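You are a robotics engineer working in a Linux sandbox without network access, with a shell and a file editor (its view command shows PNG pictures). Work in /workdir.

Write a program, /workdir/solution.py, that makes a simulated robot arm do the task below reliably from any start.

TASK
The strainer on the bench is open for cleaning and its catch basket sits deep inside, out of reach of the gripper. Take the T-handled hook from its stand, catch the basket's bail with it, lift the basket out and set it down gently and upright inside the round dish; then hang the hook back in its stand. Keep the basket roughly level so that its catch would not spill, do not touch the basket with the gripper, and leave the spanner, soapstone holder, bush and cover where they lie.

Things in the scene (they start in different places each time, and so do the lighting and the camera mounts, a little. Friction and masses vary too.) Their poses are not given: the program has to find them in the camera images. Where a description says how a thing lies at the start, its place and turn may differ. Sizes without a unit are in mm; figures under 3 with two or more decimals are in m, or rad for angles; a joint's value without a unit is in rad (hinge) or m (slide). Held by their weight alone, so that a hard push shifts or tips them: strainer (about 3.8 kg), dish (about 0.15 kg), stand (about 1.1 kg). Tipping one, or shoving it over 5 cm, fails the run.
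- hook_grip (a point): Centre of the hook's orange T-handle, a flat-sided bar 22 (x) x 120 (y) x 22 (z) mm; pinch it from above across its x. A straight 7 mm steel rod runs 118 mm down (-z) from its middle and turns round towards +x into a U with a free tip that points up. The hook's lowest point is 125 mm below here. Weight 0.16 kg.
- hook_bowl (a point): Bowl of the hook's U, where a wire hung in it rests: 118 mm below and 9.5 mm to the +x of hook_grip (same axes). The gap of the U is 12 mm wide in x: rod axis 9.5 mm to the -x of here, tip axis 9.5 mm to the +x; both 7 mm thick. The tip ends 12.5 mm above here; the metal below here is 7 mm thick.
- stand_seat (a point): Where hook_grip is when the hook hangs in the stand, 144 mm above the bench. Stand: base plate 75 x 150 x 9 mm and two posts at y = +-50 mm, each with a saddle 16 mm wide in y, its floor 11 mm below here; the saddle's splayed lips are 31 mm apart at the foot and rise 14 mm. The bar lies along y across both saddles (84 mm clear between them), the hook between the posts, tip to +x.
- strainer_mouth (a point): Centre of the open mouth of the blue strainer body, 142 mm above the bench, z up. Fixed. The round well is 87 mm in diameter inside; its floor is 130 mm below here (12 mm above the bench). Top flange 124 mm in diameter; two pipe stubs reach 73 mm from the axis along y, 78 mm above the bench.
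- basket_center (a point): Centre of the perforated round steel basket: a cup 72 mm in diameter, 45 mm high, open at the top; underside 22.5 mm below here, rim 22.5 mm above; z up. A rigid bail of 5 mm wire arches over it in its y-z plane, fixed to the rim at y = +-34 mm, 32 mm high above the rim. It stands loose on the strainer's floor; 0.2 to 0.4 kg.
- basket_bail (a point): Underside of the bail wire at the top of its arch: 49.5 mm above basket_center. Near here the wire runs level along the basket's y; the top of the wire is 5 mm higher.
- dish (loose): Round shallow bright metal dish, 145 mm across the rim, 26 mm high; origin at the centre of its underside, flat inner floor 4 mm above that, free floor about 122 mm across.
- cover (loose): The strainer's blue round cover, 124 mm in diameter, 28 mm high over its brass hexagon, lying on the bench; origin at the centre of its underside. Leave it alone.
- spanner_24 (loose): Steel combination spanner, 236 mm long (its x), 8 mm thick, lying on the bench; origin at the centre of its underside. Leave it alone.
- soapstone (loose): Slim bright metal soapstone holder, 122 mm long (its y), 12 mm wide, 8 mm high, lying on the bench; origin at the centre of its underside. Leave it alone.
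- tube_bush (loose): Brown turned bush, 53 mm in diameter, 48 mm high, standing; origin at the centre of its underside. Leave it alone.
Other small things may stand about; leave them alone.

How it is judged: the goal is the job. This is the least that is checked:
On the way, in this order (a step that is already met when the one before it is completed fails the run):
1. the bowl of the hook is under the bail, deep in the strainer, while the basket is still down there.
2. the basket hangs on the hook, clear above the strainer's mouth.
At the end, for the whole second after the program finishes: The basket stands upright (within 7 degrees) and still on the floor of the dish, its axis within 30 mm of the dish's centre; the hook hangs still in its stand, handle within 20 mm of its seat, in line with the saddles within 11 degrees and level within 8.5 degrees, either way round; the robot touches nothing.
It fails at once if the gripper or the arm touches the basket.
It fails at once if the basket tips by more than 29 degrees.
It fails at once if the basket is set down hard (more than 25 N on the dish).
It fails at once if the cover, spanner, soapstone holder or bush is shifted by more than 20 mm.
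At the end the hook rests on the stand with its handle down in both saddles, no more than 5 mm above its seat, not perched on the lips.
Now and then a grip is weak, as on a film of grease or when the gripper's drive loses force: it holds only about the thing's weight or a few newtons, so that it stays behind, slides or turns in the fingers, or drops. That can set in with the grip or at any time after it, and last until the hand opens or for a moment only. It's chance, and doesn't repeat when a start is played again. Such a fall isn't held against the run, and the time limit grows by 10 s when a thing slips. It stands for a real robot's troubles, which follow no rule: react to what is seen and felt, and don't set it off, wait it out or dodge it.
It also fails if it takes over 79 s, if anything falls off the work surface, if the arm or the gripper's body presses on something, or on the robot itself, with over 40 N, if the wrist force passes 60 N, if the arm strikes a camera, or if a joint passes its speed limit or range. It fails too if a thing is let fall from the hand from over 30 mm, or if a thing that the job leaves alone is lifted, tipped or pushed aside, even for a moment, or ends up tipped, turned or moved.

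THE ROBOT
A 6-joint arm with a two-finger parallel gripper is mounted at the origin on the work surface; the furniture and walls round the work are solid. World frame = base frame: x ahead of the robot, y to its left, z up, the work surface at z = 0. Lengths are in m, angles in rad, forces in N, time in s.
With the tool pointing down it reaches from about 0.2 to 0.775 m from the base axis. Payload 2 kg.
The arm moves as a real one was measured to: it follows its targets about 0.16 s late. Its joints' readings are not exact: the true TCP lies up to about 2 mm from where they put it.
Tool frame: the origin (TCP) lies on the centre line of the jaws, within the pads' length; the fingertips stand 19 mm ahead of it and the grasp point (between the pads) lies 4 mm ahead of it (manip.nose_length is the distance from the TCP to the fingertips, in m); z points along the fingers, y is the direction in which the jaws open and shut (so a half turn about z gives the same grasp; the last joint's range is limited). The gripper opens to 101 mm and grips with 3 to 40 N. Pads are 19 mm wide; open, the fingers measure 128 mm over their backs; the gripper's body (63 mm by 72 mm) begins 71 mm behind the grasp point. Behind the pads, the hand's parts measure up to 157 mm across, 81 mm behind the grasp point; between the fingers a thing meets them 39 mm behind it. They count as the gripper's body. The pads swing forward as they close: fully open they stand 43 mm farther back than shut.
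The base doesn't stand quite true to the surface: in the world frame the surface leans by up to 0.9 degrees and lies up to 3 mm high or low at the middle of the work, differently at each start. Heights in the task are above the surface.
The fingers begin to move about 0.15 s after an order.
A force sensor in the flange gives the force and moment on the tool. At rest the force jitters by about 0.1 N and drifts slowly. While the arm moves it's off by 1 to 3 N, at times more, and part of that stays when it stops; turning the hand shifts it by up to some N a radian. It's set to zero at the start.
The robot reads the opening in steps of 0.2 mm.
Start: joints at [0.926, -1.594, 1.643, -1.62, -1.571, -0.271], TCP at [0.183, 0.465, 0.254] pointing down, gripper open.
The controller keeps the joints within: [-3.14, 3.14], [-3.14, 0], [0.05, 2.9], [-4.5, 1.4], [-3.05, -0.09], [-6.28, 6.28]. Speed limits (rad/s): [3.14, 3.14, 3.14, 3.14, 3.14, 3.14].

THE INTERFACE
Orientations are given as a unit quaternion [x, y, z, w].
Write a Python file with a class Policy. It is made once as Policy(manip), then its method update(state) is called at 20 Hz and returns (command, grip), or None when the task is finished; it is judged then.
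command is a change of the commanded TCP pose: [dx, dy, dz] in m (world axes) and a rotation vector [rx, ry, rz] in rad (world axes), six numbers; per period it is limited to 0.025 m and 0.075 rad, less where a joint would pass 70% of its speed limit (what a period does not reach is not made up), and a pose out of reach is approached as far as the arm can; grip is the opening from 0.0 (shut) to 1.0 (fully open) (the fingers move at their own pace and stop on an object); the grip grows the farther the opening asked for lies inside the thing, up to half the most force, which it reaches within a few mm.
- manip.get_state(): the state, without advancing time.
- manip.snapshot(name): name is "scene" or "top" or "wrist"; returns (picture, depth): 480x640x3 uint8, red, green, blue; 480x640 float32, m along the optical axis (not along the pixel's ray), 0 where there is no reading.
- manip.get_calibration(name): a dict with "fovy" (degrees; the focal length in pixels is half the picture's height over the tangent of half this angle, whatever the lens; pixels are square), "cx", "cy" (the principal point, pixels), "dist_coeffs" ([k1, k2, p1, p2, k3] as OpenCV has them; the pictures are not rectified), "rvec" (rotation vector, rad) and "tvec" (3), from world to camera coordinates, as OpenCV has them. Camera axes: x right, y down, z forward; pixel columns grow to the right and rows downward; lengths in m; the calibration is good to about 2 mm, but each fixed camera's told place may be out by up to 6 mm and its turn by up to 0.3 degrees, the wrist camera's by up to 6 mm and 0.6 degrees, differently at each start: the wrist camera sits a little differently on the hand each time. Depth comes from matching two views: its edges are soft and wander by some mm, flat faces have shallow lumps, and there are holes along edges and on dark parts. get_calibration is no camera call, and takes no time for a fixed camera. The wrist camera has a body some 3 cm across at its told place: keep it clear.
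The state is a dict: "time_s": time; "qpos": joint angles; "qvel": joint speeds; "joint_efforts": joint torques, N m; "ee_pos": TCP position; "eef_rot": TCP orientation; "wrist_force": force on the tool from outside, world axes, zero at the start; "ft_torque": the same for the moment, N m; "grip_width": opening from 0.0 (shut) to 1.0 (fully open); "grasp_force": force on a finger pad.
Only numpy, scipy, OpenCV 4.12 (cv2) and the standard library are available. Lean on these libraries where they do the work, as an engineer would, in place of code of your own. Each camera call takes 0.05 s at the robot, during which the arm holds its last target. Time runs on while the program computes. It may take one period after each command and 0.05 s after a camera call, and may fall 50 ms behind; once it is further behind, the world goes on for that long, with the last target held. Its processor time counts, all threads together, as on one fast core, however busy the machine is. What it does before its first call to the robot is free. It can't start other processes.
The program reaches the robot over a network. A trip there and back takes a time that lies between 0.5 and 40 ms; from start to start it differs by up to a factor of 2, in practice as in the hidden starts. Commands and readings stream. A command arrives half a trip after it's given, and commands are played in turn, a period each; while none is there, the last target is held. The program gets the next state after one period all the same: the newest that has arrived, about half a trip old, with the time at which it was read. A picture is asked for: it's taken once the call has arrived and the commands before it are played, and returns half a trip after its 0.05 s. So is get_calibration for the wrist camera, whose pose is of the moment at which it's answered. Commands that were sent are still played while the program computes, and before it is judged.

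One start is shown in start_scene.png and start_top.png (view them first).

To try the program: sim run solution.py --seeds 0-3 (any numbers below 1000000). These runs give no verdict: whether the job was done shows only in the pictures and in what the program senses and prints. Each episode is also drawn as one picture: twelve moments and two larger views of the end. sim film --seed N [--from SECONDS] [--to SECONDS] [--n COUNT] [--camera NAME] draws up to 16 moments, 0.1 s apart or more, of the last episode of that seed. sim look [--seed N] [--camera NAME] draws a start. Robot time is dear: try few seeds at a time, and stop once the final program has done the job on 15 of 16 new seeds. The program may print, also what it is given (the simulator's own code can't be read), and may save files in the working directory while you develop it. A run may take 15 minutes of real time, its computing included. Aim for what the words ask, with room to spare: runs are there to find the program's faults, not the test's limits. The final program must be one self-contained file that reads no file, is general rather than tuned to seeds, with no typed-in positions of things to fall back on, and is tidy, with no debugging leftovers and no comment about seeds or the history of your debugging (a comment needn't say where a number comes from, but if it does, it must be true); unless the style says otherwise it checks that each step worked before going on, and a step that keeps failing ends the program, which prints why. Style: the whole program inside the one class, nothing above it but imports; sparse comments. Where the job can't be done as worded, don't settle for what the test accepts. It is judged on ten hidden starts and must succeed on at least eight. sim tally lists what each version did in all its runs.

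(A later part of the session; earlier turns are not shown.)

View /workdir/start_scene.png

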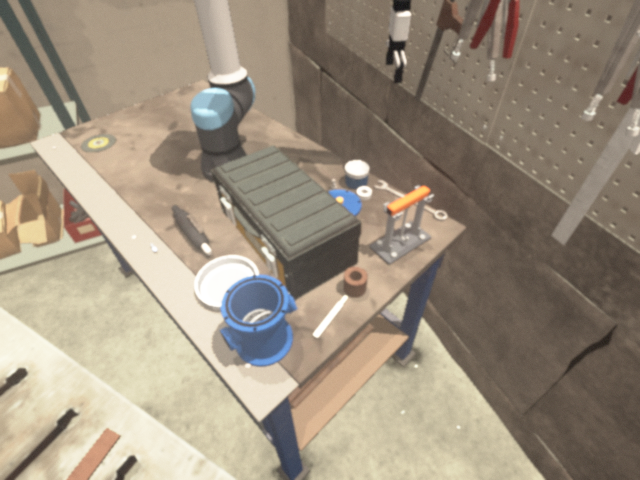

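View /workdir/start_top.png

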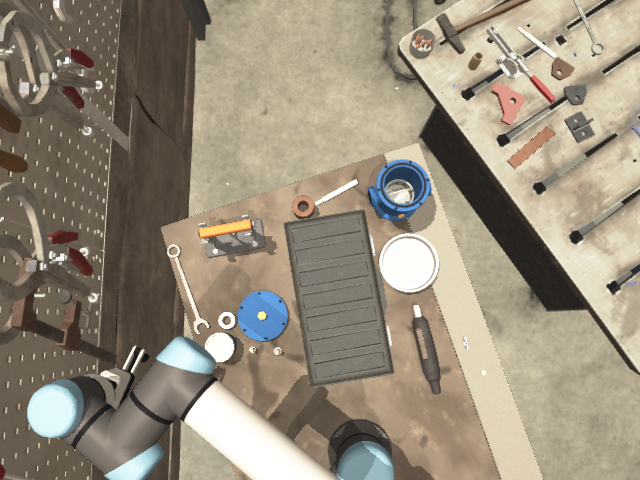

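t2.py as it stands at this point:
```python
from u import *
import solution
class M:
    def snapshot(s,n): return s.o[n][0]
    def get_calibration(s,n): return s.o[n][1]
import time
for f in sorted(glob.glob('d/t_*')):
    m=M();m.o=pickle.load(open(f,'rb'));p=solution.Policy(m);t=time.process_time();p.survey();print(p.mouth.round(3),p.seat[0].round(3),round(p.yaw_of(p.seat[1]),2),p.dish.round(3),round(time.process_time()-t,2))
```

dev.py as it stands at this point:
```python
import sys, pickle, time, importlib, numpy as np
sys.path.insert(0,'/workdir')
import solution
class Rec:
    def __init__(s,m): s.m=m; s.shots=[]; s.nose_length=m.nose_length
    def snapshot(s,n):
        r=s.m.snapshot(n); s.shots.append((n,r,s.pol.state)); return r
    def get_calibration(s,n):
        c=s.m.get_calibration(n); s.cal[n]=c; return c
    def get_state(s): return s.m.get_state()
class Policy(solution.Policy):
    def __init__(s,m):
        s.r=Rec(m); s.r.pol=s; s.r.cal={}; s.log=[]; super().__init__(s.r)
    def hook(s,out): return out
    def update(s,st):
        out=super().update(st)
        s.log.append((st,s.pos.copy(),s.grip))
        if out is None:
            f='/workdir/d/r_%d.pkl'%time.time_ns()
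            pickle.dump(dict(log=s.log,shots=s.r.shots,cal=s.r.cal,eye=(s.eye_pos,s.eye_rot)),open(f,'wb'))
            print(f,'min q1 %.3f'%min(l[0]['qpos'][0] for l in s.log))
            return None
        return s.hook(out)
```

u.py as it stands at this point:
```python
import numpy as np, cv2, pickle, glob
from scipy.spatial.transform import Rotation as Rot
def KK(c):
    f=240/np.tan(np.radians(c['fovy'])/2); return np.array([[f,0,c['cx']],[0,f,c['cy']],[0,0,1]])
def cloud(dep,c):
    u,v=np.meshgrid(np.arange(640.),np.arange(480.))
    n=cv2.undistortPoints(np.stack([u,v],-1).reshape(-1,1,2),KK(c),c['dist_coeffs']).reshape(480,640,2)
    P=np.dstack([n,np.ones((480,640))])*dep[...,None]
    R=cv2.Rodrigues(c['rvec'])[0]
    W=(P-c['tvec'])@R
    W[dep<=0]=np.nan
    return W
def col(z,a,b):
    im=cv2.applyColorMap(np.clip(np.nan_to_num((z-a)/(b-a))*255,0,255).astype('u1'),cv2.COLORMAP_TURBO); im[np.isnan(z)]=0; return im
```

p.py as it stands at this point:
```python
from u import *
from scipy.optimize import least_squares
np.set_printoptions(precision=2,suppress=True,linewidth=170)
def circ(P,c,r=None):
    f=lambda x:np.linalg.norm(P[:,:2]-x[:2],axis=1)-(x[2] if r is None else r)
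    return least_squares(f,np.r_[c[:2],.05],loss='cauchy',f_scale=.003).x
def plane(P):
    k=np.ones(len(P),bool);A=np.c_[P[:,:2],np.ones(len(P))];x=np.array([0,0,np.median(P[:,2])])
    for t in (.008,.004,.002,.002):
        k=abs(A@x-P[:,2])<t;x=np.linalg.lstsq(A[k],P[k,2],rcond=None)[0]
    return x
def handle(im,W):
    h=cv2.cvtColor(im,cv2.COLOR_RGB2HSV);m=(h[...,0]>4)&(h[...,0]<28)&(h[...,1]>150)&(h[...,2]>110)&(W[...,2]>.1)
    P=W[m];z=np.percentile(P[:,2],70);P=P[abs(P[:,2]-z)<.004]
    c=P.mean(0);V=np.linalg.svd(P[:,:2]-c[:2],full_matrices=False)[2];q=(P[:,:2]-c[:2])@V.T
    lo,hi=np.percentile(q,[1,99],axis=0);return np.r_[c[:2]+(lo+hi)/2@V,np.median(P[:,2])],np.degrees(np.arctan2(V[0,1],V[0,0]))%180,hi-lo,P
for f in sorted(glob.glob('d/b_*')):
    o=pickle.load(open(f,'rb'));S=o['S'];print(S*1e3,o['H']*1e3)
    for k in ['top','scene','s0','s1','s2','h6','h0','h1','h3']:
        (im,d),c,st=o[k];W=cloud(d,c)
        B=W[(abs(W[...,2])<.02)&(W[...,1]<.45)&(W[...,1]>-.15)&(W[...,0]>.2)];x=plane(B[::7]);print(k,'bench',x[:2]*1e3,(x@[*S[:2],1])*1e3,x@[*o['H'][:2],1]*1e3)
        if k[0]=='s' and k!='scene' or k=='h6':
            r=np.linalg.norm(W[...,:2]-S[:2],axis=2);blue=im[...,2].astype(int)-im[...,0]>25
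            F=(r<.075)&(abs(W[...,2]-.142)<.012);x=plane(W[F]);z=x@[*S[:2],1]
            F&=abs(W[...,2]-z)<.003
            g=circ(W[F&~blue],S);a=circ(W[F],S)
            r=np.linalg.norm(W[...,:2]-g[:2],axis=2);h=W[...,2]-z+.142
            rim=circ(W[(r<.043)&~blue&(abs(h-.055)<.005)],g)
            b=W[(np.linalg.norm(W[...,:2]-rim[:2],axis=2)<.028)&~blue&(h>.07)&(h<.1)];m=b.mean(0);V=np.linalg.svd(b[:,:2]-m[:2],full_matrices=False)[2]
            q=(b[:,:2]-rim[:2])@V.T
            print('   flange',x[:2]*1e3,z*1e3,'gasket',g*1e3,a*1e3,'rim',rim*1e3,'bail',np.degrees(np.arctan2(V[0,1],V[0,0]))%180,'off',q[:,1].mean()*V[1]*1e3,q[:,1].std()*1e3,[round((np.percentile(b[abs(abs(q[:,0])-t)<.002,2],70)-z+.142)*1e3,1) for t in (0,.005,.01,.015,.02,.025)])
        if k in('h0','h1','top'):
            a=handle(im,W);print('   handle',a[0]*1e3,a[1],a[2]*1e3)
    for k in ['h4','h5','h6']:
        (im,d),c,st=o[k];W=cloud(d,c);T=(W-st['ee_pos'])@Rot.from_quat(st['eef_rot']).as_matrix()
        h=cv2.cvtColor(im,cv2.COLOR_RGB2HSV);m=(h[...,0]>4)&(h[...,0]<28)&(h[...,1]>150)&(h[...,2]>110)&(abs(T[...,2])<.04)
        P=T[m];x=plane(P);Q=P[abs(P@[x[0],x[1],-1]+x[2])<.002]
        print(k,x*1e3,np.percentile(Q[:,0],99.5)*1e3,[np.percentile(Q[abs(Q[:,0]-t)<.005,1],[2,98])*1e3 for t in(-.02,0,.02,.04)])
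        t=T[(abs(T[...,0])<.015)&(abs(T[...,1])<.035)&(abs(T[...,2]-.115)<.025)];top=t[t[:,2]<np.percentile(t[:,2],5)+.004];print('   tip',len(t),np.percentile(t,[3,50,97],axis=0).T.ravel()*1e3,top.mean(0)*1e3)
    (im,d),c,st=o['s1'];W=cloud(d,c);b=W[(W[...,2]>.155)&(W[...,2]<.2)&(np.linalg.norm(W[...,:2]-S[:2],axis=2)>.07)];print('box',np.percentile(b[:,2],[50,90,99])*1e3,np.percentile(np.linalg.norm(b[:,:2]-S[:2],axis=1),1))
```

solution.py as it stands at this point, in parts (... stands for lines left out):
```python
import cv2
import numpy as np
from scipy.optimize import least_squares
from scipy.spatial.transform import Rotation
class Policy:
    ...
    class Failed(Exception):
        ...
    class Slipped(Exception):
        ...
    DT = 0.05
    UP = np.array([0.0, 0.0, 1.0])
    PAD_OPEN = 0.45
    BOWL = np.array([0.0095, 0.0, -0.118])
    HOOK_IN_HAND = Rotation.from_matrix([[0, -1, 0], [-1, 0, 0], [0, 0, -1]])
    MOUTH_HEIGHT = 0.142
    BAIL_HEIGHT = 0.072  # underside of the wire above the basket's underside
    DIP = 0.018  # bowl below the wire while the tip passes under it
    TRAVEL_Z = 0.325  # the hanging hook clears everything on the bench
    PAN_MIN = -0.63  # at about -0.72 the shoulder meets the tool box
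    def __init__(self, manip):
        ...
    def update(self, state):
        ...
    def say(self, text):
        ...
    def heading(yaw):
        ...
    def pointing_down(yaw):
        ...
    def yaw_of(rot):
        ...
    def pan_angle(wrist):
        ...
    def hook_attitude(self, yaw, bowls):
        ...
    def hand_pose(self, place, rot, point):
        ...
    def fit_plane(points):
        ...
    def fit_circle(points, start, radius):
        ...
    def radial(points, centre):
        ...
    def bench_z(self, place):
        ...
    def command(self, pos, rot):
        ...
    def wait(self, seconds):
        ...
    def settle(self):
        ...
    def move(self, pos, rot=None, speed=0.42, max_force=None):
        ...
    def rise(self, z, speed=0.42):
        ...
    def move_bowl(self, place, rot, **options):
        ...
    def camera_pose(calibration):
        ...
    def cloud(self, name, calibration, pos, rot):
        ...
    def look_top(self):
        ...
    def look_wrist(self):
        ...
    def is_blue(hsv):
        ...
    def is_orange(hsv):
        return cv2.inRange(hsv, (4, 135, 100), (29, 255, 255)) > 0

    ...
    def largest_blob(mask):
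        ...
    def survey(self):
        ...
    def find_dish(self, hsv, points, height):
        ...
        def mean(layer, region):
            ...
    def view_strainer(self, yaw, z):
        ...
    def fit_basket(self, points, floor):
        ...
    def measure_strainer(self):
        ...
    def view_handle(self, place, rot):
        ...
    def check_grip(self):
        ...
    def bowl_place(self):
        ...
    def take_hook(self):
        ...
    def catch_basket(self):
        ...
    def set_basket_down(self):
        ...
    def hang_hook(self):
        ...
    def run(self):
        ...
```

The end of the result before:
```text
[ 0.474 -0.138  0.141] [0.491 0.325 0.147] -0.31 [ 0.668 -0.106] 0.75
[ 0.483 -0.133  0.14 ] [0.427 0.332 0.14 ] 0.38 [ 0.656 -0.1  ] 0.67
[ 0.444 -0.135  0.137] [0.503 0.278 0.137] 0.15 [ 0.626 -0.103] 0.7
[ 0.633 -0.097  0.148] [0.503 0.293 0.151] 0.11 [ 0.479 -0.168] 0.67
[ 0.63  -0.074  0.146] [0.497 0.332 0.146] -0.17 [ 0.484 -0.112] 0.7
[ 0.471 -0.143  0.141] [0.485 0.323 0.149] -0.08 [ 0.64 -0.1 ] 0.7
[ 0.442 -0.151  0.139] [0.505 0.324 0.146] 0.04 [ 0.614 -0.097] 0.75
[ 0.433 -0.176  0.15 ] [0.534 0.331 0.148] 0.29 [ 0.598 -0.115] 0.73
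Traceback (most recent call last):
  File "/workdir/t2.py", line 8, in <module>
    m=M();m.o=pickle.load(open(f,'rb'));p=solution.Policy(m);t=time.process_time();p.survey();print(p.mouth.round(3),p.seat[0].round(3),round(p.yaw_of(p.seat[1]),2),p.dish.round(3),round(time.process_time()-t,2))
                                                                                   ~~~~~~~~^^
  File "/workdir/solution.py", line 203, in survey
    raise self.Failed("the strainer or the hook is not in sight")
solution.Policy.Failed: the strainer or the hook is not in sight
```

```bash
cd /workdir; cat > t3.py <<'E'
exec(open('p.py').read().split('for f in sorted')[0])
I=[]
for f in sorted(glob.glob('d/t_*')):
    o=pickle.load(open(f,'rb'));(im,d),c,st=o['top'];W=cloud(d,c)
    hs=cv2.cvtColor(im,cv2.COLOR_RGB2HSV)
    m=(hs[...,0]>4)&(hs[...,0]<35)&(hs[...,1]>90)&(hs[...,2]>110)&(abs(W[...,2]-.15)<.03)&(W[...,1]>.22)&(W[...,1]<.45)&(W[...,0]>.35)
    print(m.sum(),np.percentile(hs[m],[5,50,95],axis=0).T.ravel())
    y,x=np.argwhere(m).mean(0).astype(int);I.append(cv2.resize(im[y-30:y+30,x-45:x+45,::-1],None,fx=4,fy=4))
cv2.imwrite('m.png',np.vstack([np.hstack(I[i:i+4]) for i in range(0,16,4)]))
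E
python3 t3.py
```

```text
435 [ 10.   18.   20.  129.  136.  167.  224.7 255.  255. ]
402 [ 11.    23.    24.   125.05 135.   161.95 218.1  255.   255.  ]
435 [ 10.   18.   19.  139.7 143.  181.  195.3 255.  255. ]
513 [ 10.   22.   24.  116.  127.  166.  202.6 255.  255. ]
438 [ 11.    19.    22.   127.   141.   171.   229.55 255.   255.  ]
448 [ 10.    20.    23.   129.35 141.   169.   182.7  251.   251.  ]
487 [  9.   18.   19.  138.  143.  173.  176.3 255.  255. ]
430 [ 10.   21.   23.  134.  145.  181.  198.8 254.  255. ]
422 [ 11.05  23.    25.   110.   123.   163.   250.05 255.   255.  ]
418 [ 10.    18.    22.   123.   137.   168.15 206.   255.   255.  ]
470 [ 12.  21.  22. 130. 138. 163. 240. 255. 255.]
390 [ 10.   22.   22.  130.  134.  157.  218.9 255.  255. ]
421 [ 11.  18.  19. 137. 143. 173. 222. 255. 255.]
443 [ 12.  27.  29. 102. 118. 169. 234. 255. 255.]
446 [ 11.    24.    25.   130.   136.   168.   190.25 252.   252.  ]
434 [  9.   17.   19.  138.  141.  171.  181.3 255.  255. ]
```

```bash
cd /workdir; sed -i 's/(4, 135, 100), (29, 255, 255)/(4, 100, 100), (32, 255, 255)/' solution.py; python3 t2.py; sim run dev.py --seeds 17,1,2 2>&1 || true
```

```text
[ 0.474 -0.138  0.141] [0.488 0.316 0.147] -0.29 [ 0.668 -0.106] 0.75
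[ 0.483 -0.133  0.14 ] [0.428 0.324 0.14 ] 0.37 [ 0.656 -0.1  ] 0.69
[ 0.444 -0.135  0.137] [0.503 0.279 0.137] 0.15 [ 0.626 -0.103] 0.83
[ 0.633 -0.097  0.148] [0.508 0.302 0.151] 0.0 [ 0.479 -0.168] 0.79
[ 0.63  -0.074  0.146] [0.495 0.328 0.146] -0.19 [ 0.484 -0.112] 0.69
[ 0.471 -0.143  0.141] [0.484 0.317 0.149] -0.09 [ 0.64 -0.1 ] 0.67
[ 0.442 -0.151  0.139] [0.506 0.324 0.146] 0.04 [ 0.614 -0.097] 0.68
[ 0.433 -0.176  0.15 ] [0.534 0.329 0.148] 0.29 [ 0.598 -0.115] 0.67
[ 0.473 -0.137  0.138] [0.485 0.311 0.142] -0.27 [ 0.65  -0.085] 0.66
[ 0.622 -0.087  0.132] [0.506 0.3   0.136] -0.08 [ 0.464 -0.172] 0.75
[ 0.602 -0.113  0.153] [0.486 0.317 0.15 ] 0.25 [ 0.448 -0.154] 0.73
[ 0.473 -0.136  0.156] [0.513 0.34  0.157] -0.22 [ 0.638 -0.091] 0.73
[ 0.467 -0.143  0.149] [0.529 0.312 0.149] 0.03 [ 0.644 -0.094] 0.64
[ 0.627 -0.108  0.144] [0.5   0.327 0.145] -0.08 [ 0.446 -0.174] 0.67
[ 0.475 -0.139  0.141] [0.49  0.315 0.148] 0.14 [ 0.644 -0.088] 0.71
[ 0.472 -0.142  0.135] [0.547 0.299 0.135] 0.13 [ 0.662 -0.073] 0.71
seed 17: ran (38.88 s, 0.12 s of it while the program computed)
  peaks (forces smoothed over 0.04 s; joint_speed as a share of its limit): {'wrist_N': 4.55, 'joint_speed': 0.43}
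  printed:
    [  7.1 s] camera error [ 3.8  0.4 -2.5] mm, mouth [ 0.45  -0.156  0.14 ], bail [ 0.446 -0.156  0.082] at -0.51 rad, dish [ 0.614 -0.098  0.003]
    [ 12.6 s] grip: handle at [0.5 0.1] mm, turned 0.9 deg, pad force 18.2 N
    [ 16.1 s] grip: handle at [0.5 0.1] mm, turned 0.9 deg, pad force 18.2 N
    [ 20.8 s] grip: handle at [0.5 0.1] mm, turned 0.8 deg, pad force 18.5 N
    [ 22.9 s] grip: handle at [0.6 0.1] mm, turned 0.9 deg, pad force 18.5 N
    [ 22.9 s] 4090 basket points under the hook
    [ 26.3 s] grip: handle at [0.4 0.1] mm, turned 0.8 deg, pad force 18.5 N
    [ 31.5 s] grip: handle at [0.4 0.1] mm, turned 0.8 deg, pad force 18.8 N
    [ 31.5 s] basket in dish: [-2.9 -0.2  0. ]
    [ 34.5 s] grip: handle at [0.5 0.1] mm, turned 0.9 deg, pad force 18.8 N
    [ 37.5 s] hook back [-0.2  0.5 -0. ] mm, [ 0.7  2.  -0.1]
    [ 37.5 s] done
    /workdir/d/r_1799217806251642125.pkl min q1 -0.618
seed 1: ran (38.93 s, 0.12 s of it while the program computed)
  peaks (forces smoothed over 0.04 s; joint_speed as a share of its limit): {'wrist_N': 6.02, 'joint_speed': 0.43}
  printed:
    [  7.2 s] camera error [-2.9 -4.   1.4] mm, mouth [ 0.667 -0.103  0.14 ], bail [ 0.663 -0.102  0.082] at 0.20 rad, dish [ 0.478 -0.146  0.004]
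    [ 12.3 s] grip: handle at [ 2.9 -0.4] mm, turned 0.2 deg, pad force 18.0 N
    [ 15.7 s] grip: handle at [ 1.2 -0.4] mm, turned 0.1 deg, pad force 18.0 N
    [ 20.4 s] grip: handle at [ 1.1 -0.3] mm, turned 0.1 deg, pad force 18.6 N
    [ 22.5 s] grip: handle at [ 1.1 -0.4] mm, turned 0.1 deg, pad force 18.6 N
    [ 22.5 s] 4150 basket points under the hook
    [ 26.1 s] grip: handle at [ 2.6 -0.4] mm, turned 0.1 deg, pad force 18.6 N
    [ 31.3 s] grip: handle at [ 2.9 -0.4] mm, turned 0.2 deg, pad force 19.0 N
    [ 31.3 s] basket in dish: [-1.7  0.9  0. ]
    [ 34.5 s] grip: handle at [ 2.9 -0.4] mm, turned 0.2 deg, pad force 19.0 N
    [ 37.5 s] hook back [ 0.1  3.1 -0.1] mm, [0.5 2.1 0.3]
    [ 37.5 s] done
    /workdir/d/r_1799217829006458840.pkl min q1 -0.611
seed 2: ran (39.61 s, 0.13 s of it while the program computed)
  peaks (forces smoothed over 0.04 s; joint_speed as a share of its limit): {'wrist_N': 5.09, 'joint_speed': 0.43}
  printed:
    [  7.2 s] camera error [-4.7  2.2  1. ] mm, mouth [ 0.444 -0.15   0.139], bail [ 0.445 -0.148  0.081] at -0.39 rad, dish [ 0.651 -0.086  0.001]
    [ 13.0 s] grip: handle at [0.5 0. ] mm, turned 0.8 deg, pad force 18.2 N
    [ 16.4 s] grip: handle at [ 0.5 -0. ] mm, turned 0.8 deg, pad force 18.2 N
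    [ 21.1 s] grip: handle at [ 0.5 -0. ] mm, turned 0.9 deg, pad force 18.6 N
    [ 23.2 s] grip: handle at [0.5 0. ] mm, turned 0.8 deg, pad force 18.6 N
    [ 23.2 s] 4359 basket points under the hook
    [ 27.0 s] grip: handle at [0.5 0.1] mm, turned 0.8 deg, pad force 18.6 N
    [ 32.2 s] grip: handle at [0.5 0. ] mm, turned 0.9 deg, pad force 19.0 N
    [ 32.2 s] basket in dish: [-3.3 -0.1  0. ]
    [ 35.2 s] grip: handle at [0.5 0.1] mm, turned 0.8 deg, pad force 19.0 N
    [ 38.2 s] hook back [-0.5  0.5 -0. ] mm, [-0.2  2.4 -0. ]
    [ 38.2 s] done
    /workdir/d/r_1799217813984353613.pkl min q1 -0.618
seed 1 drawn, picture: /workdir/pics/film_25_1.png
seed 2 drawn, picture: /workdir/pics/film_25_2.png
seed 17 drawn, picture: /workdir/pics/film_25_17.png
3 run
```

View /workdir/pics/film_25_1.png

```bash
cd /workdir; cat > pl.py <<'E'
from u import *
import sys
f=sys.argv[1];o=pickle.load(open(f,'rb'));L=o['log']
t=np.array([l[0]['time_s'] for l in L]);a,b=(float(x) for x in sys.argv[2:4]) if len(sys.argv)>2 else (0,t[-1])
im=np.full((900,1800,3),255,'u1')
def pl(y,row,lo,hi,c):
    p=np.c_[(t-a)/(b-a)*1800,row*300+300-np.clip((y-lo)/(hi-lo),0,1)*300].astype(np.int32);cv2.polylines(im,[p],False,c,1,cv2.LINE_AA)
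F=np.array([l[0]['wrist_force'] for l in L])
for i,c in enumerate([(0,0,255),(0,160,0),(255,0,0)]): pl(F[:,i],0,-10,10,c)
for v in range(-10,11,5): pl(t*0+v,0,-10,10,(200,200,200))
pl(np.array([l[0]['ee_pos'][2] for l in L]),1,0,.4,(255,0,0));pl(np.array([l[0]['ee_pos'][1] for l in L]),1,-.2,.5,(0,160,0))
pl(np.array([l[0]['grasp_force'] for l in L]),2,0,25,(0,0,255));pl(np.array([l[0]['grip_width'] for l in L]),2,0,1,(0,0,0))
for s in range(int(a),int(b)+1): cv2.putText(im,str(s),(int((s-a)/(b-a)*1800),895),0,.4,(0,0,0))
cv2.imwrite('h.png',im)
S=[cv2.putText(cv2.resize(s[1][0][...,::-1].copy(),(480,360)),'%.1f'%s[2]['time_s'],(5,25),0,.8,(0,255,255),2) for s in o['shots'] if a<=s[2]['time_s']<=b]
S+=[S[0]*0]*(-len(S)%4);cv2.imwrite('m.png',np.vstack([np.hstack(S[i:i+4]) for i in range(0,len(S),4)]))
E
python3 pl.py d/r_1799217829006458840.pkl
```

View /workdir/m.png

View /workdir/h.png

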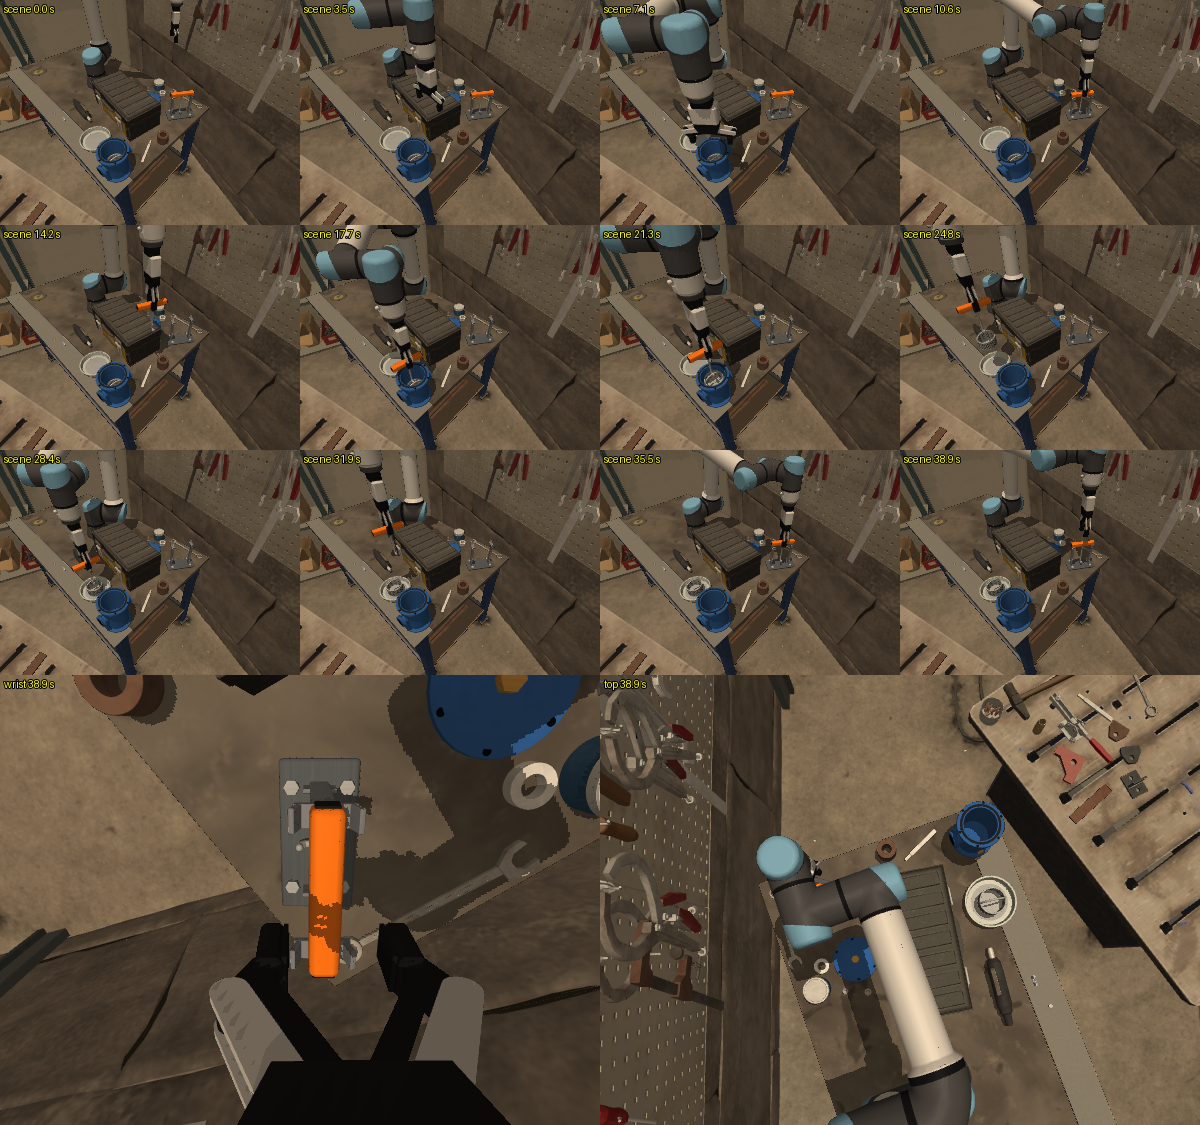

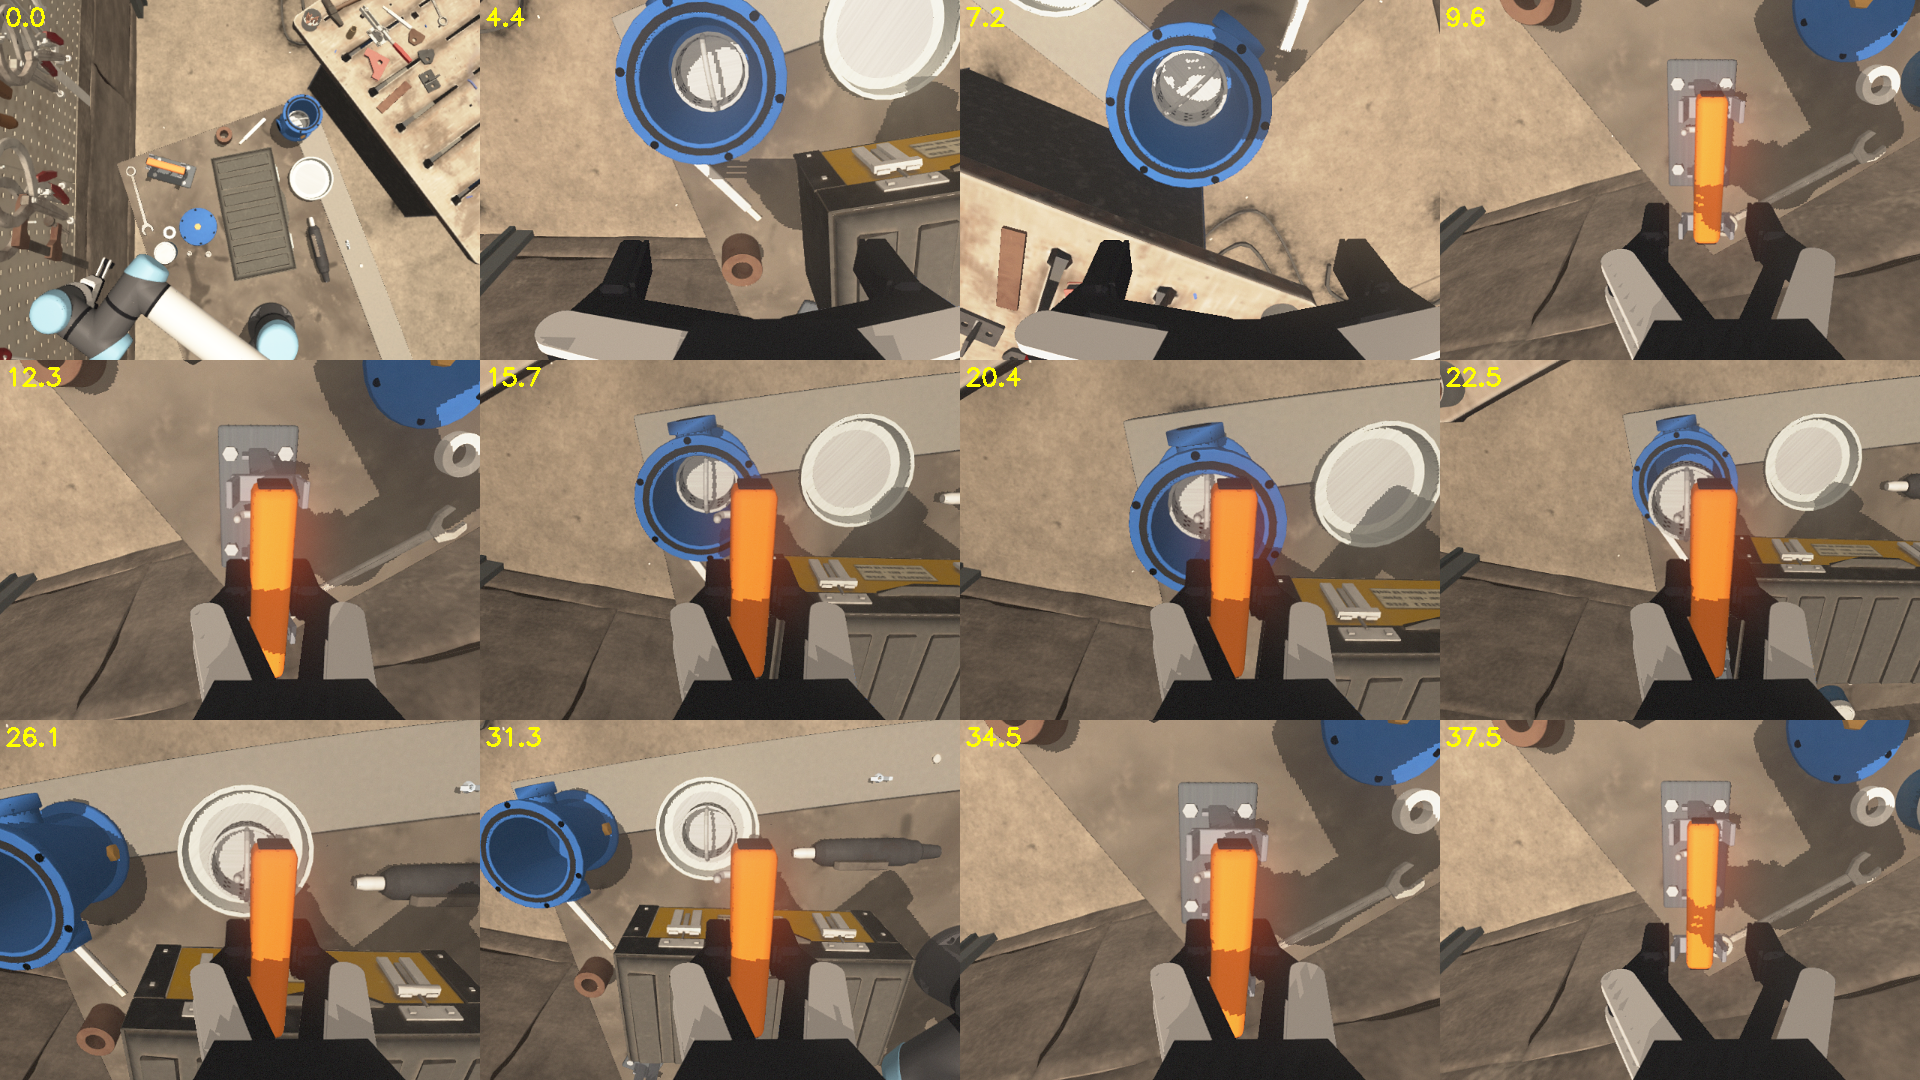

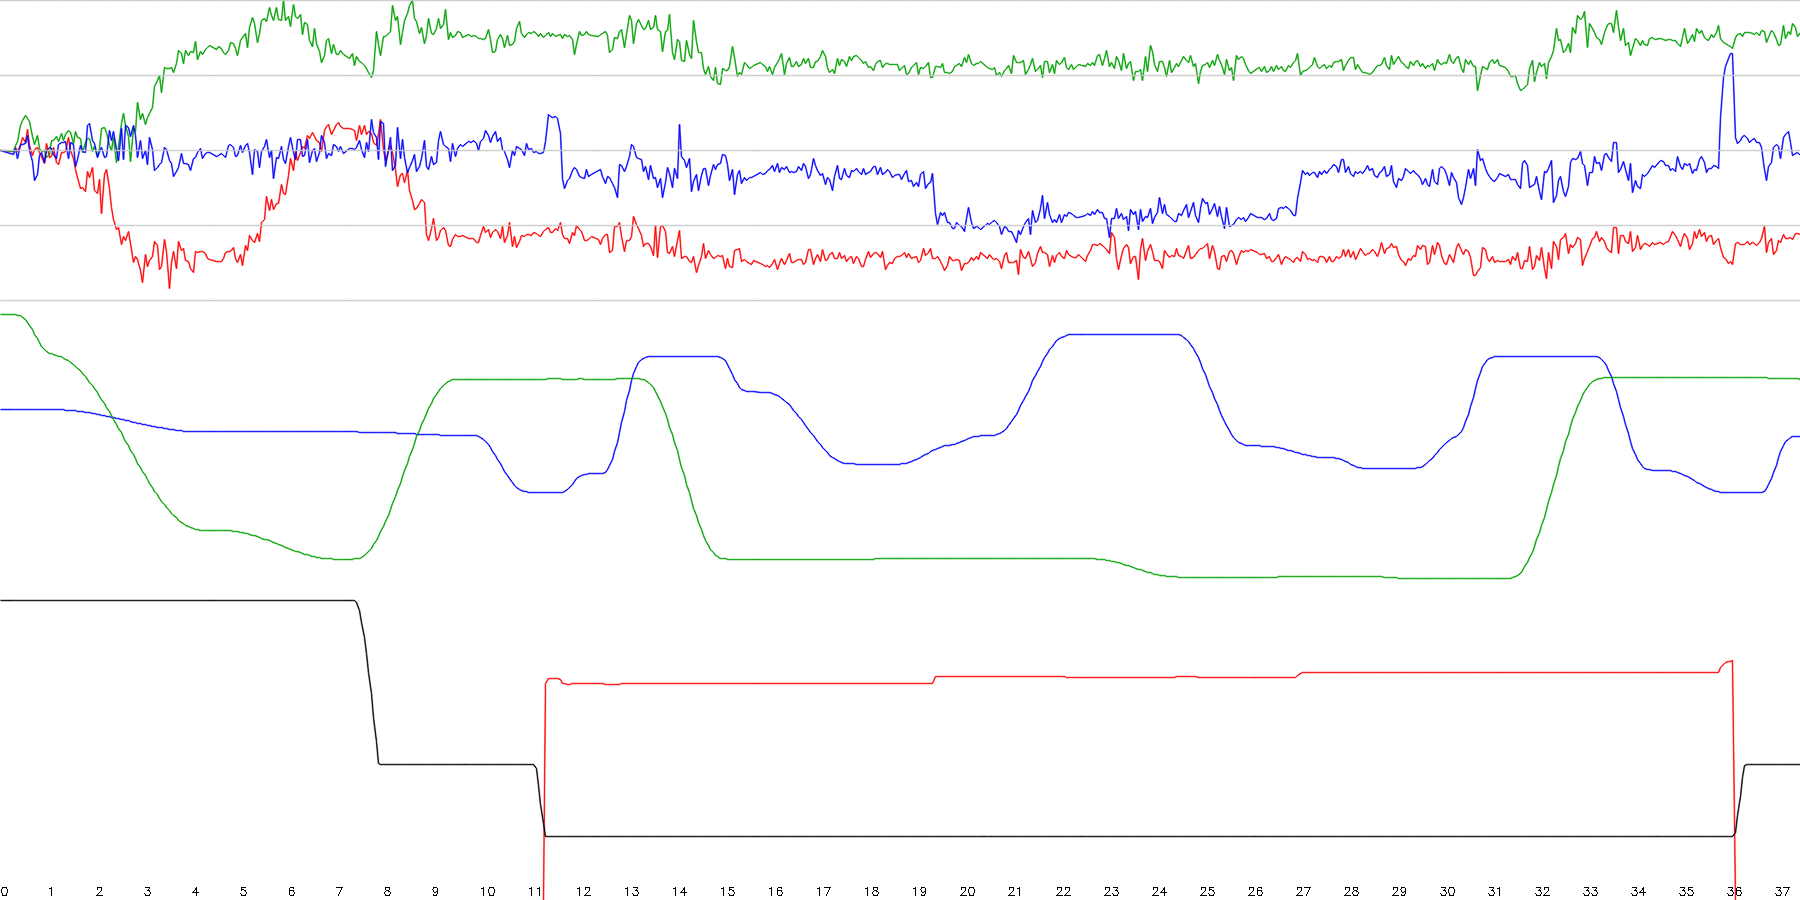

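```bash
cd /workdir; sed -i 's/(4, 100, 100), (32, 255, 255)/(4, 100, 125), (32, 255, 255)/' solution.py; sim run dev.py --seeds 30-37 > o.txt 2>&1; cat o.txt | cut -c1-170
```

```text
seed 30: ran (38.97 s, 0.14 s of it while the program computed)
  peaks (forces smoothed over 0.04 s; joint_speed as a share of its limit): {'wrist_N': 4.37, 'joint_speed': 0.43}
  printed:
    [  7.1 s] camera error [-3.1 -0.1  1.6] mm, mouth [ 0.459 -0.136  0.142], bail [ 0.46  -0.138  0.084] at 0.49 rad, dish [ 0.631 -0.09   0.005]
    [ 12.6 s] grip: handle at [ 0.1 -0. ] mm, turned -0.7 deg, pad force 18.6 N
    [ 16.1 s] grip: handle at [ 0.1 -0.1] mm, turned -0.6 deg, pad force 18.6 N
    [ 20.9 s] grip: handle at [ 0.1 -0.1] mm, turned -0.6 deg, pad force 18.3 N
    [ 22.9 s] grip: handle at [ 0.1 -0.1] mm, turned -0.7 deg, pad force 18.3 N
    [ 22.9 s] 4755 basket points under the hook
    [ 26.3 s] grip: handle at [-0.1 -0. ] mm, turned -0.7 deg, pad force 18.3 N
    [ 31.5 s] grip: handle at [-0. -0.] mm, turned -0.6 deg, pad force 18.6 N
    [ 31.5 s] basket in dish: [ 1.3 -1.2  0. ]
    [ 34.6 s] grip: handle at [ 0.1 -0. ] mm, turned -0.7 deg, pad force 18.6 N
    [ 37.6 s] hook back [-0.7  0.1 -0. ] mm, [-0.9  0.3  0.1]
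    [ 37.6 s] done
    /workdir/d/r_1799218065200338614.pkl min q1 -0.632
seed 31: ran (38.59 s, 0.12 s of it while the program computed)
  peaks (forces smoothed over 0.04 s; joint_speed as a share of its limit): {'wrist_N': 5.24, 'joint_speed': 0.43}
  printed:
    [  7.2 s] camera error [2.7 6.2 0.3] mm, mouth [ 0.631 -0.084  0.143], bail [ 0.63  -0.082  0.085] at 0.18 rad, dish [ 0.471 -0.173  0.002]
    [ 12.4 s] grip: handle at [0.6 6. ] mm, turned -0.7 deg, pad force 21.2 N
    [ 15.5 s] grip: handle at [0.5 6. ] mm, turned -0.7 deg, pad force 21.2 N
    [ 20.2 s] grip: handle at [0.6 6. ] mm, turned -0.7 deg, pad force 20.8 N
    [ 22.3 s] grip: handle at [0.7 6. ] mm, turned -0.7 deg, pad force 20.8 N
    [ 22.3 s] 4648 basket points under the hook
    [ 25.8 s] grip: handle at [0.6 5.9] mm, turned -0.7 deg, pad force 20.8 N
    [ 31.0 s] grip: handle at [0.6 5.9] mm, turned -0.7 deg, pad force 21.2 N
    [ 31.0 s] basket in dish: [-2.4 -0.5  0. ]
    [ 34.2 s] grip: handle at [0.6 5.9] mm, turned -0.7 deg, pad force 21.2 N
    [ 37.2 s] hook back [-0.1  0.8 -0.1] mm, [0.8 2.1 0.1]
    [ 37.2 s] done
    /workdir/d/r_1799218064668328876.pkl min q1 -0.630
seed 32: ran (38.58 s, 0.23 s of it while the program computed)
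  peaks (forces smoothed over 0.04 s; joint_speed as a share of its limit): {'wrist_N': 4.81, 'joint_speed': 0.43}
  printed:
    [  7.2 s] camera error [ 0.5 -0.1 -0.7] mm, mouth [ 0.629 -0.095  0.144], bail [ 0.629 -0.096  0.086] at -0.04 rad, dish [ 0.462 -0.149  0.005]
    [ 12.6 s] grip: handle at [ 0.8 -0.3] mm, turned 0.3 deg, pad force 18.4 N
    [ 15.7 s] grip: handle at [ 1.  -0.2] mm, turned 0.2 deg, pad force 18.4 N
    [ 20.4 s] grip: handle at [ 1.  -0.2] mm, turned 0.2 deg, pad force 18.4 N
    [ 22.5 s] grip: handle at [ 1.  -0.2] mm, turned 0.3 deg, pad force 18.4 N
    [ 22.5 s] 4439 basket points under the hook
    [ 25.9 s] grip: handle at [ 0.9 -0.2] mm, turned 0.2 deg, pad force 18.4 N
    [ 31.1 s] grip: handle at [ 1.  -0.3] mm, turned 0.2 deg, pad force 18.8 N
    [ 31.1 s] basket in dish: [-0.3 -0.3  0. ]
    [ 34.1 s] grip: handle at [ 0.9 -0.3] mm, turned 0.3 deg, pad force 18.8 N
    [ 37.2 s] hook back [ 0.1  1.  -0. ] mm, [ 0.2  1.  -0.1]
    [ 37.2 s] done
    /workdir/d/r_1799218076178655576.pkl min q1 -0.619
seed 33: ran (39.18 s, 0.13 s of it while the program computed)
  peaks (forces smoothed over 0.04 s; joint_speed as a share of its limit): {'wrist_N': 5.55, 'joint_speed': 0.43}
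  printed:
    [  7.2 s] camera error [5.3 0.9 4. ] mm, mouth [ 0.637 -0.076  0.141], bail [ 0.635 -0.077  0.083] at -0.58 rad, dish [ 0.471 -0.152  0.006]
    [ 12.9 s] grip: handle at [ 0.5 -0. ] mm, turned 0.1 deg, pad force 17.8 N
    [ 16.1 s] grip: handle at [0.4 0. ] mm, turned 0.0 deg, pad force 17.8 N
    [ 20.9 s] grip: handle at [ 0.3 -0. ] mm, turned 0.0 deg, pad force 18.7 N
    [ 22.9 s] grip: handle at [ 0.3 -0. ] mm, turned 0.0 deg, pad force 18.7 N
    [ 22.9 s] 4382 basket points under the hook
    [ 26.4 s] grip: handle at [ 0.3 -0. ] mm, turned -0.0 deg, pad force 18.7 N
    [ 31.6 s] grip: handle at [ 0.3 -0.1] mm, turned 0.0 deg, pad force 19.1 N
    [ 31.6 s] basket in dish: [-1.4 -0.   0. ]
    [ 34.8 s] grip: handle at [ 0.4 -0. ] mm, turned 0.1 deg, pad force 19.1 N
    [ 37.8 s] hook back [-0.1  0.3 -0.1] mm, [-0.8  2.  -0.2]
    [ 37.8 s] done
    /workdir/d/r_1799218078815729005.pkl min q1 -0.586
seed 34: ran (38.95 s, 0.07 s of it while the program computed)
  peaks (forces smoothed over 0.04 s; joint_speed as a share of its limit): {'wrist_N': 5.14, 'joint_speed': 0.43}
  printed:
    [  7.1 s] camera error [-3.7 -1.4  2.4] mm, mouth [ 0.47  -0.137  0.141], bail [ 0.472 -0.135  0.083] at -0.03 rad, dish [ 0.648 -0.101  0.001]
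    [ 12.3 s] grip: handle at [ 0.9 -0.3] mm, turned 0.3 deg, pad force 17.9 N
    [ 15.8 s] grip: handle at [ 0.9 -0.3] mm, turned 0.3 deg, pad force 17.9 N
    [ 20.6 s] grip: handle at [ 0.9 -0.3] mm, turned 0.3 deg, pad force 18.7 N
    [ 22.6 s] grip: handle at [ 0.8 -0.3] mm, turned 0.3 deg, pad force 18.7 N
    [ 22.6 s] 4047 basket points under the hook
    [ 26.1 s] grip: handle at [ 0.9 -0.3] mm, turned 0.4 deg, pad force 18.7 N
    [ 31.3 s] grip: handle at [ 0.8 -0.3] mm, turned 0.3 deg, pad force 19.1 N
    [ 31.3 s] basket in dish: [-3.  -0.6  0. ]
    [ 34.5 s] grip: handle at [ 0.9 -0.3] mm, turned 0.3 deg, pad force 19.1 N
    [ 37.5 s] hook back [-0.3  0.7 -0.1] mm, [0.6 2.1 0. ]
    [ 37.5 s] done
    /workdir/d/r_1799218232773440419.pkl min q1 -0.588
seed 35: ran (39.26 s, 0.08 s of it while the program computed)
  peaks (forces smoothed over 0.04 s; joint_speed as a share of its limit): {'wrist_N': 4.84, 'joint_speed': 0.43}
  printed:
    [  7.2 s] camera error [-4.8  0.7  3.7] mm, mouth [ 0.485 -0.144  0.139], bail [ 0.486 -0.141  0.081] at -0.38 rad, dish [ 0.644 -0.088  0.001]
    [ 12.9 s] grip: handle at [ 0.7 -0.4] mm, turned 0.7 deg, pad force 18.0 N
    [ 16.3 s] grip: handle at [ 0.6 -0.4] mm, turned 0.7 deg, pad force 18.0 N
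    [ 21.1 s] grip: handle at [ 0.7 -0.3] mm, turned 0.7 deg, pad force 18.0 N
    [ 23.1 s] grip: handle at [ 0.5 -0.2] mm, turned 0.6 deg, pad force 18.0 N
    [ 23.1 s] 4464 basket points under the hook
    [ 26.5 s] grip: handle at [ 0.5 -0.2] mm, turned 0.6 deg, pad force 18.0 N
    [ 31.8 s] grip: handle at [ 0.5 -0. ] mm, turned 1.1 deg, pad force 18.1 N
    [ 31.8 s] basket in dish: [-0.6  1.   0. ]
    [ 34.8 s] grip: handle at [ 0.7 -0. ] mm, turned 1.1 deg, pad force 18.2 N
    [ 37.9 s] hook back [-0.8  0.4 -0.1] mm, [ 0.2  1.3 -0. ]
    [ 37.9 s] done
    /workdir/d/r_1799218231821557282.pkl min q1 -0.553
seed 36: ran (38.94 s, 0.12 s of it while the program computed)
  peaks (forces smoothed over 0.04 s; joint_speed as a share of its limit): {'wrist_N': 7.38, 'joint_speed': 0.43}
  printed:
    [  7.1 s] camera error [0.8 2.4 2.4] mm, mouth [ 0.466 -0.15   0.143], bail [ 0.464 -0.149  0.085] at -0.31 rad, dish [ 0.63  -0.073  0.002]
    [ 12.8 s] grip: handle at [ 0.1 -0.5] mm, turned -0.0 deg, pad force 17.8 N
    [ 16.2 s] grip: handle at [ 0.1 -0.5] mm, turned -0.1 deg, pad force 17.8 N
    [ 20.9 s] grip: handle at [-0.  -0.5] mm, turned -0.1 deg, pad force 18.6 N
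    [ 22.9 s] grip: handle at [ 0.  -0.5] mm, turned -0.1 deg, pad force 18.6 N
    [ 22.9 s] 4746 basket points under the hook
    [ 26.4 s] grip: handle at [-0.2 -0.4] mm, turned -0.1 deg, pad force 18.6 N
    [ 31.6 s] grip: handle at [-0.1 -0.5] mm, turned -0.1 deg, pad force 19.0 N
    [ 31.6 s] basket in dish: [-1.5 -2.   0. ]
    [ 34.5 s] grip: handle at [ 0.  -0.5] mm, turned -0.1 deg, pad force 19.0 N
    [ 37.5 s] hook back [-0.6  0.1  0. ] mm, [-0.8  1.6  0.1]
    [ 37.5 s] done
    /workdir/d/r_1799218242949772406.pkl min q1 -0.610
seed 37: ran (39.29 s, 0.14 s of it while the program computed)
  peaks (forces smoothed over 0.04 s; joint_speed as a share of its limit): {'wrist_N': 5.49, 'joint_speed': 0.43}
  printed:
    [  7.1 s] camera error [-1.7 -0.5  3.8] mm, mouth [ 0.491 -0.168  0.143], bail [ 0.493 -0.168  0.085] at 0.45 rad, dish [ 0.644 -0.089  0.003]
    [ 12.8 s] grip: handle at [ 0.5 -0.3] mm, turned -0.9 deg, pad force 18.1 N
    [ 16.4 s] grip: handle at [ 0.5 -0.4] mm, turned -1.0 deg, pad force 18.0 N
    [ 21.1 s] grip: handle at [ 0.5 -0.3] mm, turned -1.0 deg, pad force 18.5 N
    [ 23.2 s] grip: handle at [ 0.4 -0.3] mm, turned -1.0 deg, pad force 18.5 N
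    [ 23.2 s] 4359 basket points under the hook
    [ 26.6 s] grip: handle at [ 0.5 -0.3] mm, turned -0.9 deg, pad force 18.5 N
    [ 31.8 s] grip: handle at [ 0.4 -0.3] mm, turned -0.9 deg, pad force 18.9 N
    [ 31.8 s] basket in dish: [-0.9 -2.3  0. ]
    [ 34.9 s] grip: handle at [ 0.4 -0.3] mm, turned -0.9 deg, pad force 18.9 N
    [ 37.9 s] hook back [-0.5  0.1 -0. ] mm, [-1.4  1.6 -0.2]
    [ 37.9 s] done
    /workdir/d/r_1799218255084127444.pkl min q1 -0.634
seed 30 drawn, picture: /workdir/pics/film_33_30.png
seed 31 drawn, picture: /workdir/pics/film_33_31.png
seed 32 drawn, picture: /workdir/pics/film_33_32.png
seed 33 drawn, picture: /workdir/pics/film_33_33.png
seed 34 drawn, picture: /workdir/pics/film_33_34.png
seed 35 drawn, picture: /workdir/pics/film_33_35.png
seed 36 drawn, picture: /workdir/pics/film_33_36.png
seed 37 drawn, picture: /workdir/pics/film_33_37.png
8 run
```

```bash
cd /workdir; python3 pl.py d/r_1799218064668328876.pkl 9 16; python3 -c "
import pickle,numpy as np
np.set_printoptions(precision=2,suppress=True)
for l in pickle.load(open('d/r_1799218064668328876.pkl','rb'))['log']:
    s=l[0]
    if 10.3<s['time_s']<12.8: print(round(s['time_s'],2),round(s['ee_pos'][2],4),round(l[1][2],4),s['wrist_force'],round(s['grasp_force'],1),round(s['grip_width'],3))"
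```

```text
10.32 0.2024 0.1769 [-2.65 -3.44 -0.41] 0.0 0.45
10.37 0.1974 0.1712 [-2.94 -3.66 -0.37] 0.0 0.45
10.42 0.192 0.1657 [-2.3  -3.83  0.17] 0.0 0.45
10.47 0.1864 0.1607 [-2.32 -3.76  1.45] 0.0 0.45
10.52 0.1808 0.1562 [-2.27 -4.15 -0.07] 0.0 0.45
10.57 0.1751 0.1524 [-2.58 -3.45 -0.16] 0.0 0.45
10.62 0.1697 0.1493 [-3.11 -3.12 -1.03] 0.0 0.45
10.67 0.1645 0.147 [-3.04 -3.62 -1.06] 0.0 0.45
10.72 0.1599 0.1457 [-2.42 -3.62 -0.39] 0.0 0.45
10.77 0.1558 0.1452 [-2.56 -2.96  0.03] 0.0 0.45
10.82 0.1523 0.1452 [-2.58 -2.99 -0.36] 0.0 0.45
10.87 0.1496 0.1452 [-2.89 -4.19 -0.63] 0.0 0.45
10.92 0.1477 0.1452 [-2.8  -3.67 -0.73] 0.0 0.45
10.97 0.1466 0.1452 [-2.8  -3.77 -0.32] 0.0 0.45
11.02 0.1459 0.1452 [-3.14 -3.98  0.21] 0.0 0.45
11.07 0.1456 0.1452 [-2.98 -3.88  0.11] 0.0 0.45
11.12 0.1454 0.1452 [-2.94 -3.52  0.02] 0.0 0.45
11.17 0.1453 0.1452 [-2.89 -3.73  0.18] 0.0 0.45
11.22 0.1452 0.1452 [-2.89 -3.79  0.1 ] 0.0 0.438
11.27 0.1452 0.1452 [-3.02 -3.97  0.04] 0.0 0.38
11.32 0.1452 0.1452 [-2.62 -3.82 -0.01] 0.0 0.317
11.37 0.1452 0.1452 [-2.71 -3.72  0.12] 0.0 0.254
11.42 0.1453 0.1452 [-3.08 -4.24  0.56] 18.6 0.213
11.47 0.1453 0.1452 [-2.63 -3.5   1.87] 19.0 0.213
11.52 0.1453 0.1452 [-2.56 -3.49  1.44] 19.0 0.213
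11.57 0.1454 0.1452 [-2.57 -3.32  1.62] 19.0 0.213
11.62 0.1453 0.1461 [-2.68 -3.27  1.63] 19.0 0.213
11.67 0.1453 0.1489 [-2.62 -3.45  1.6 ] 19.0 0.213
11.72 0.1454 0.1529 [-2.21 -3.17  0.23] 18.9 0.213
11.77 0.1455 0.1577 [-2.55 -3.41 -2.2 ] 18.5 0.213
11.82 0.1464 0.1625 [-2.8  -3.93 -1.79] 18.5 0.213
11.87 0.1484 0.1665 [-2.99 -4.17 -1.83] 18.5 0.213
11.92 0.1514 0.1692 [-2.79 -3.66 -1.64] 18.5 0.213
11.97 0.1552 0.1702 [-3.39 -3.69 -2.28] 18.5 0.213
12.02 0.1593 0.1702 [-3.68 -3.64 -2.18] 18.3 0.213
12.07 0.1631 0.1702 [-2.19 -3.73 -1.17] 17.4 0.213
12.12 0.1659 0.1702 [-3.13 -3.9  -0.74] 14.2 0.213
12.17 0.1678 0.1702 [-2.77 -3.64 -1.89] 21.2 0.211
12.22 0.1688 0.1702 [-3.19 -4.29 -2.22] 21.2 0.211
12.27 0.1694 0.1702 [-2.42 -3.84 -2.18] 21.2 0.211
12.32 0.1697 0.1702 [-2.36 -3.87 -2.39] 21.2 0.211
12.37 0.1698 0.1719 [-2.56 -3.82 -2.15] 21.2 0.211
12.5 0.17 0.1769 [-2.34 -3.85 -2.5 ] 21.2 0.211
12.55 0.17 0.185 [-2.61 -3.66 -2.88] 21.2 0.211
12.6 0.1706 0.1958 [-2.56 -3.17 -3.35] 21.2 0.211
12.65 0.1724 0.2089 [-2.79 -3.79 -3.1 ] 21.2 0.211
12.7 0.1763 0.2237 [-2.59 -3.49 -3.49] 21.2 0.211
12.75 0.1827 0.2395 [-3.38 -3.16 -3.23] 21.2 0.211
```

```bash
cd /workdir; cp solution.py v1.py; cat > inj.py <<'E'
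import sys, json, numpy as np
sys.path.insert(0,'/workdir')
import dev
class Policy(dev.Policy):
    T=json.load(open('/workdir/inj.json'))
    t0=None
    def __init__(s,m):
        super().__init__(m); s.fired=0
    def hook(s,out):
        t=s.state['time_s']
        if s.t0 is None and s.state['grasp_force']>5:
            s.t0=t; s.when=s.T[int(s.mouth[0]*1e6)%len(s.T)]; print('INJECT at',t+s.when)
        if s.t0 is not None and t>s.t0+s.when and s.fired<6:
            s.fired+=1; return out[0],0.25
        return out
E
echo '[2.3,2.6,2.9]' > inj.json; sim run inj.py --seeds 40-42 | cut -c1-170
```

```text
seed 40: ran (17.27 s, 0.11 s of it while the program computed)
  peaks (forces smoothed over 0.04 s; joint_speed as a share of its limit): {'wrist_N': 3.9, 'joint_speed': 0.43}
  printed:
    [  7.1 s] camera error [-2.6 -4.2  4.5] mm, mouth [ 0.626 -0.083  0.141], bail [ 0.625 -0.083  0.083] at -0.67 rad, dish [ 0.439 -0.168  0.005]
    INJECT at 13.8083
    [ 12.2 s] grip: handle at [ 0.8 -0.3] mm, turned -0.2 deg, pad force 18.0 N
    [ 14.4 s] slip: the hook left the fingers
    [ 15.9 s] done
    /workdir/d/r_1799218492202819071.pkl min q1 -0.341
seed 41: ran (17.13 s, 0.09 s of it while the program computed)
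  peaks (forces smoothed over 0.04 s; joint_speed as a share of its limit): {'wrist_N': 3.95, 'joint_speed': 0.43}
  printed:
    [  7.1 s] camera error [ 2.7  0.9 -3.9] mm, mouth [ 0.635 -0.092  0.145], bail [ 0.632 -0.091  0.087] at 0.21 rad, dish [ 0.457 -0.149  0.009]
    INJECT at 13.6833
    [ 12.3 s] grip: handle at [ 0.8 -0.1] mm, turned -0.2 deg, pad force 18.6 N
    [ 14.3 s] slip: the hook left the fingers
    [ 15.8 s] done
    /workdir/d/r_1799218485366163680.pkl min q1 -0.338
seed 42: ran (17.91 s, 0.11 s of it while the program computed)
  peaks (forces smoothed over 0.04 s; joint_speed as a share of its limit): {'wrist_N': 3.37, 'joint_speed': 0.43}
  printed:
    [  7.1 s] camera error [-0.2 -2.1 -0. ] mm, mouth [ 0.487 -0.163  0.142], bail [ 0.486 -0.162  0.084] at 0.30 rad, dish [ 0.644 -0.083  0.004]
    INJECT at 14.4583
    [ 12.5 s] grip: handle at [ 0.  -0.1] mm, turned 0.4 deg, pad force 18.2 N
    [ 15.1 s] slip: the hook left the fingers
    [ 16.6 s] done
    /workdir/d/r_1799218500237766085.pkl min q1 -0.614
seed 40 drawn, picture: /workdir/pics/film_36_40.png
seed 41 drawn, picture: /workdir/pics/film_36_41.png
seed 42 drawn, picture: /workdir/pics/film_36_42.png
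3 run
```

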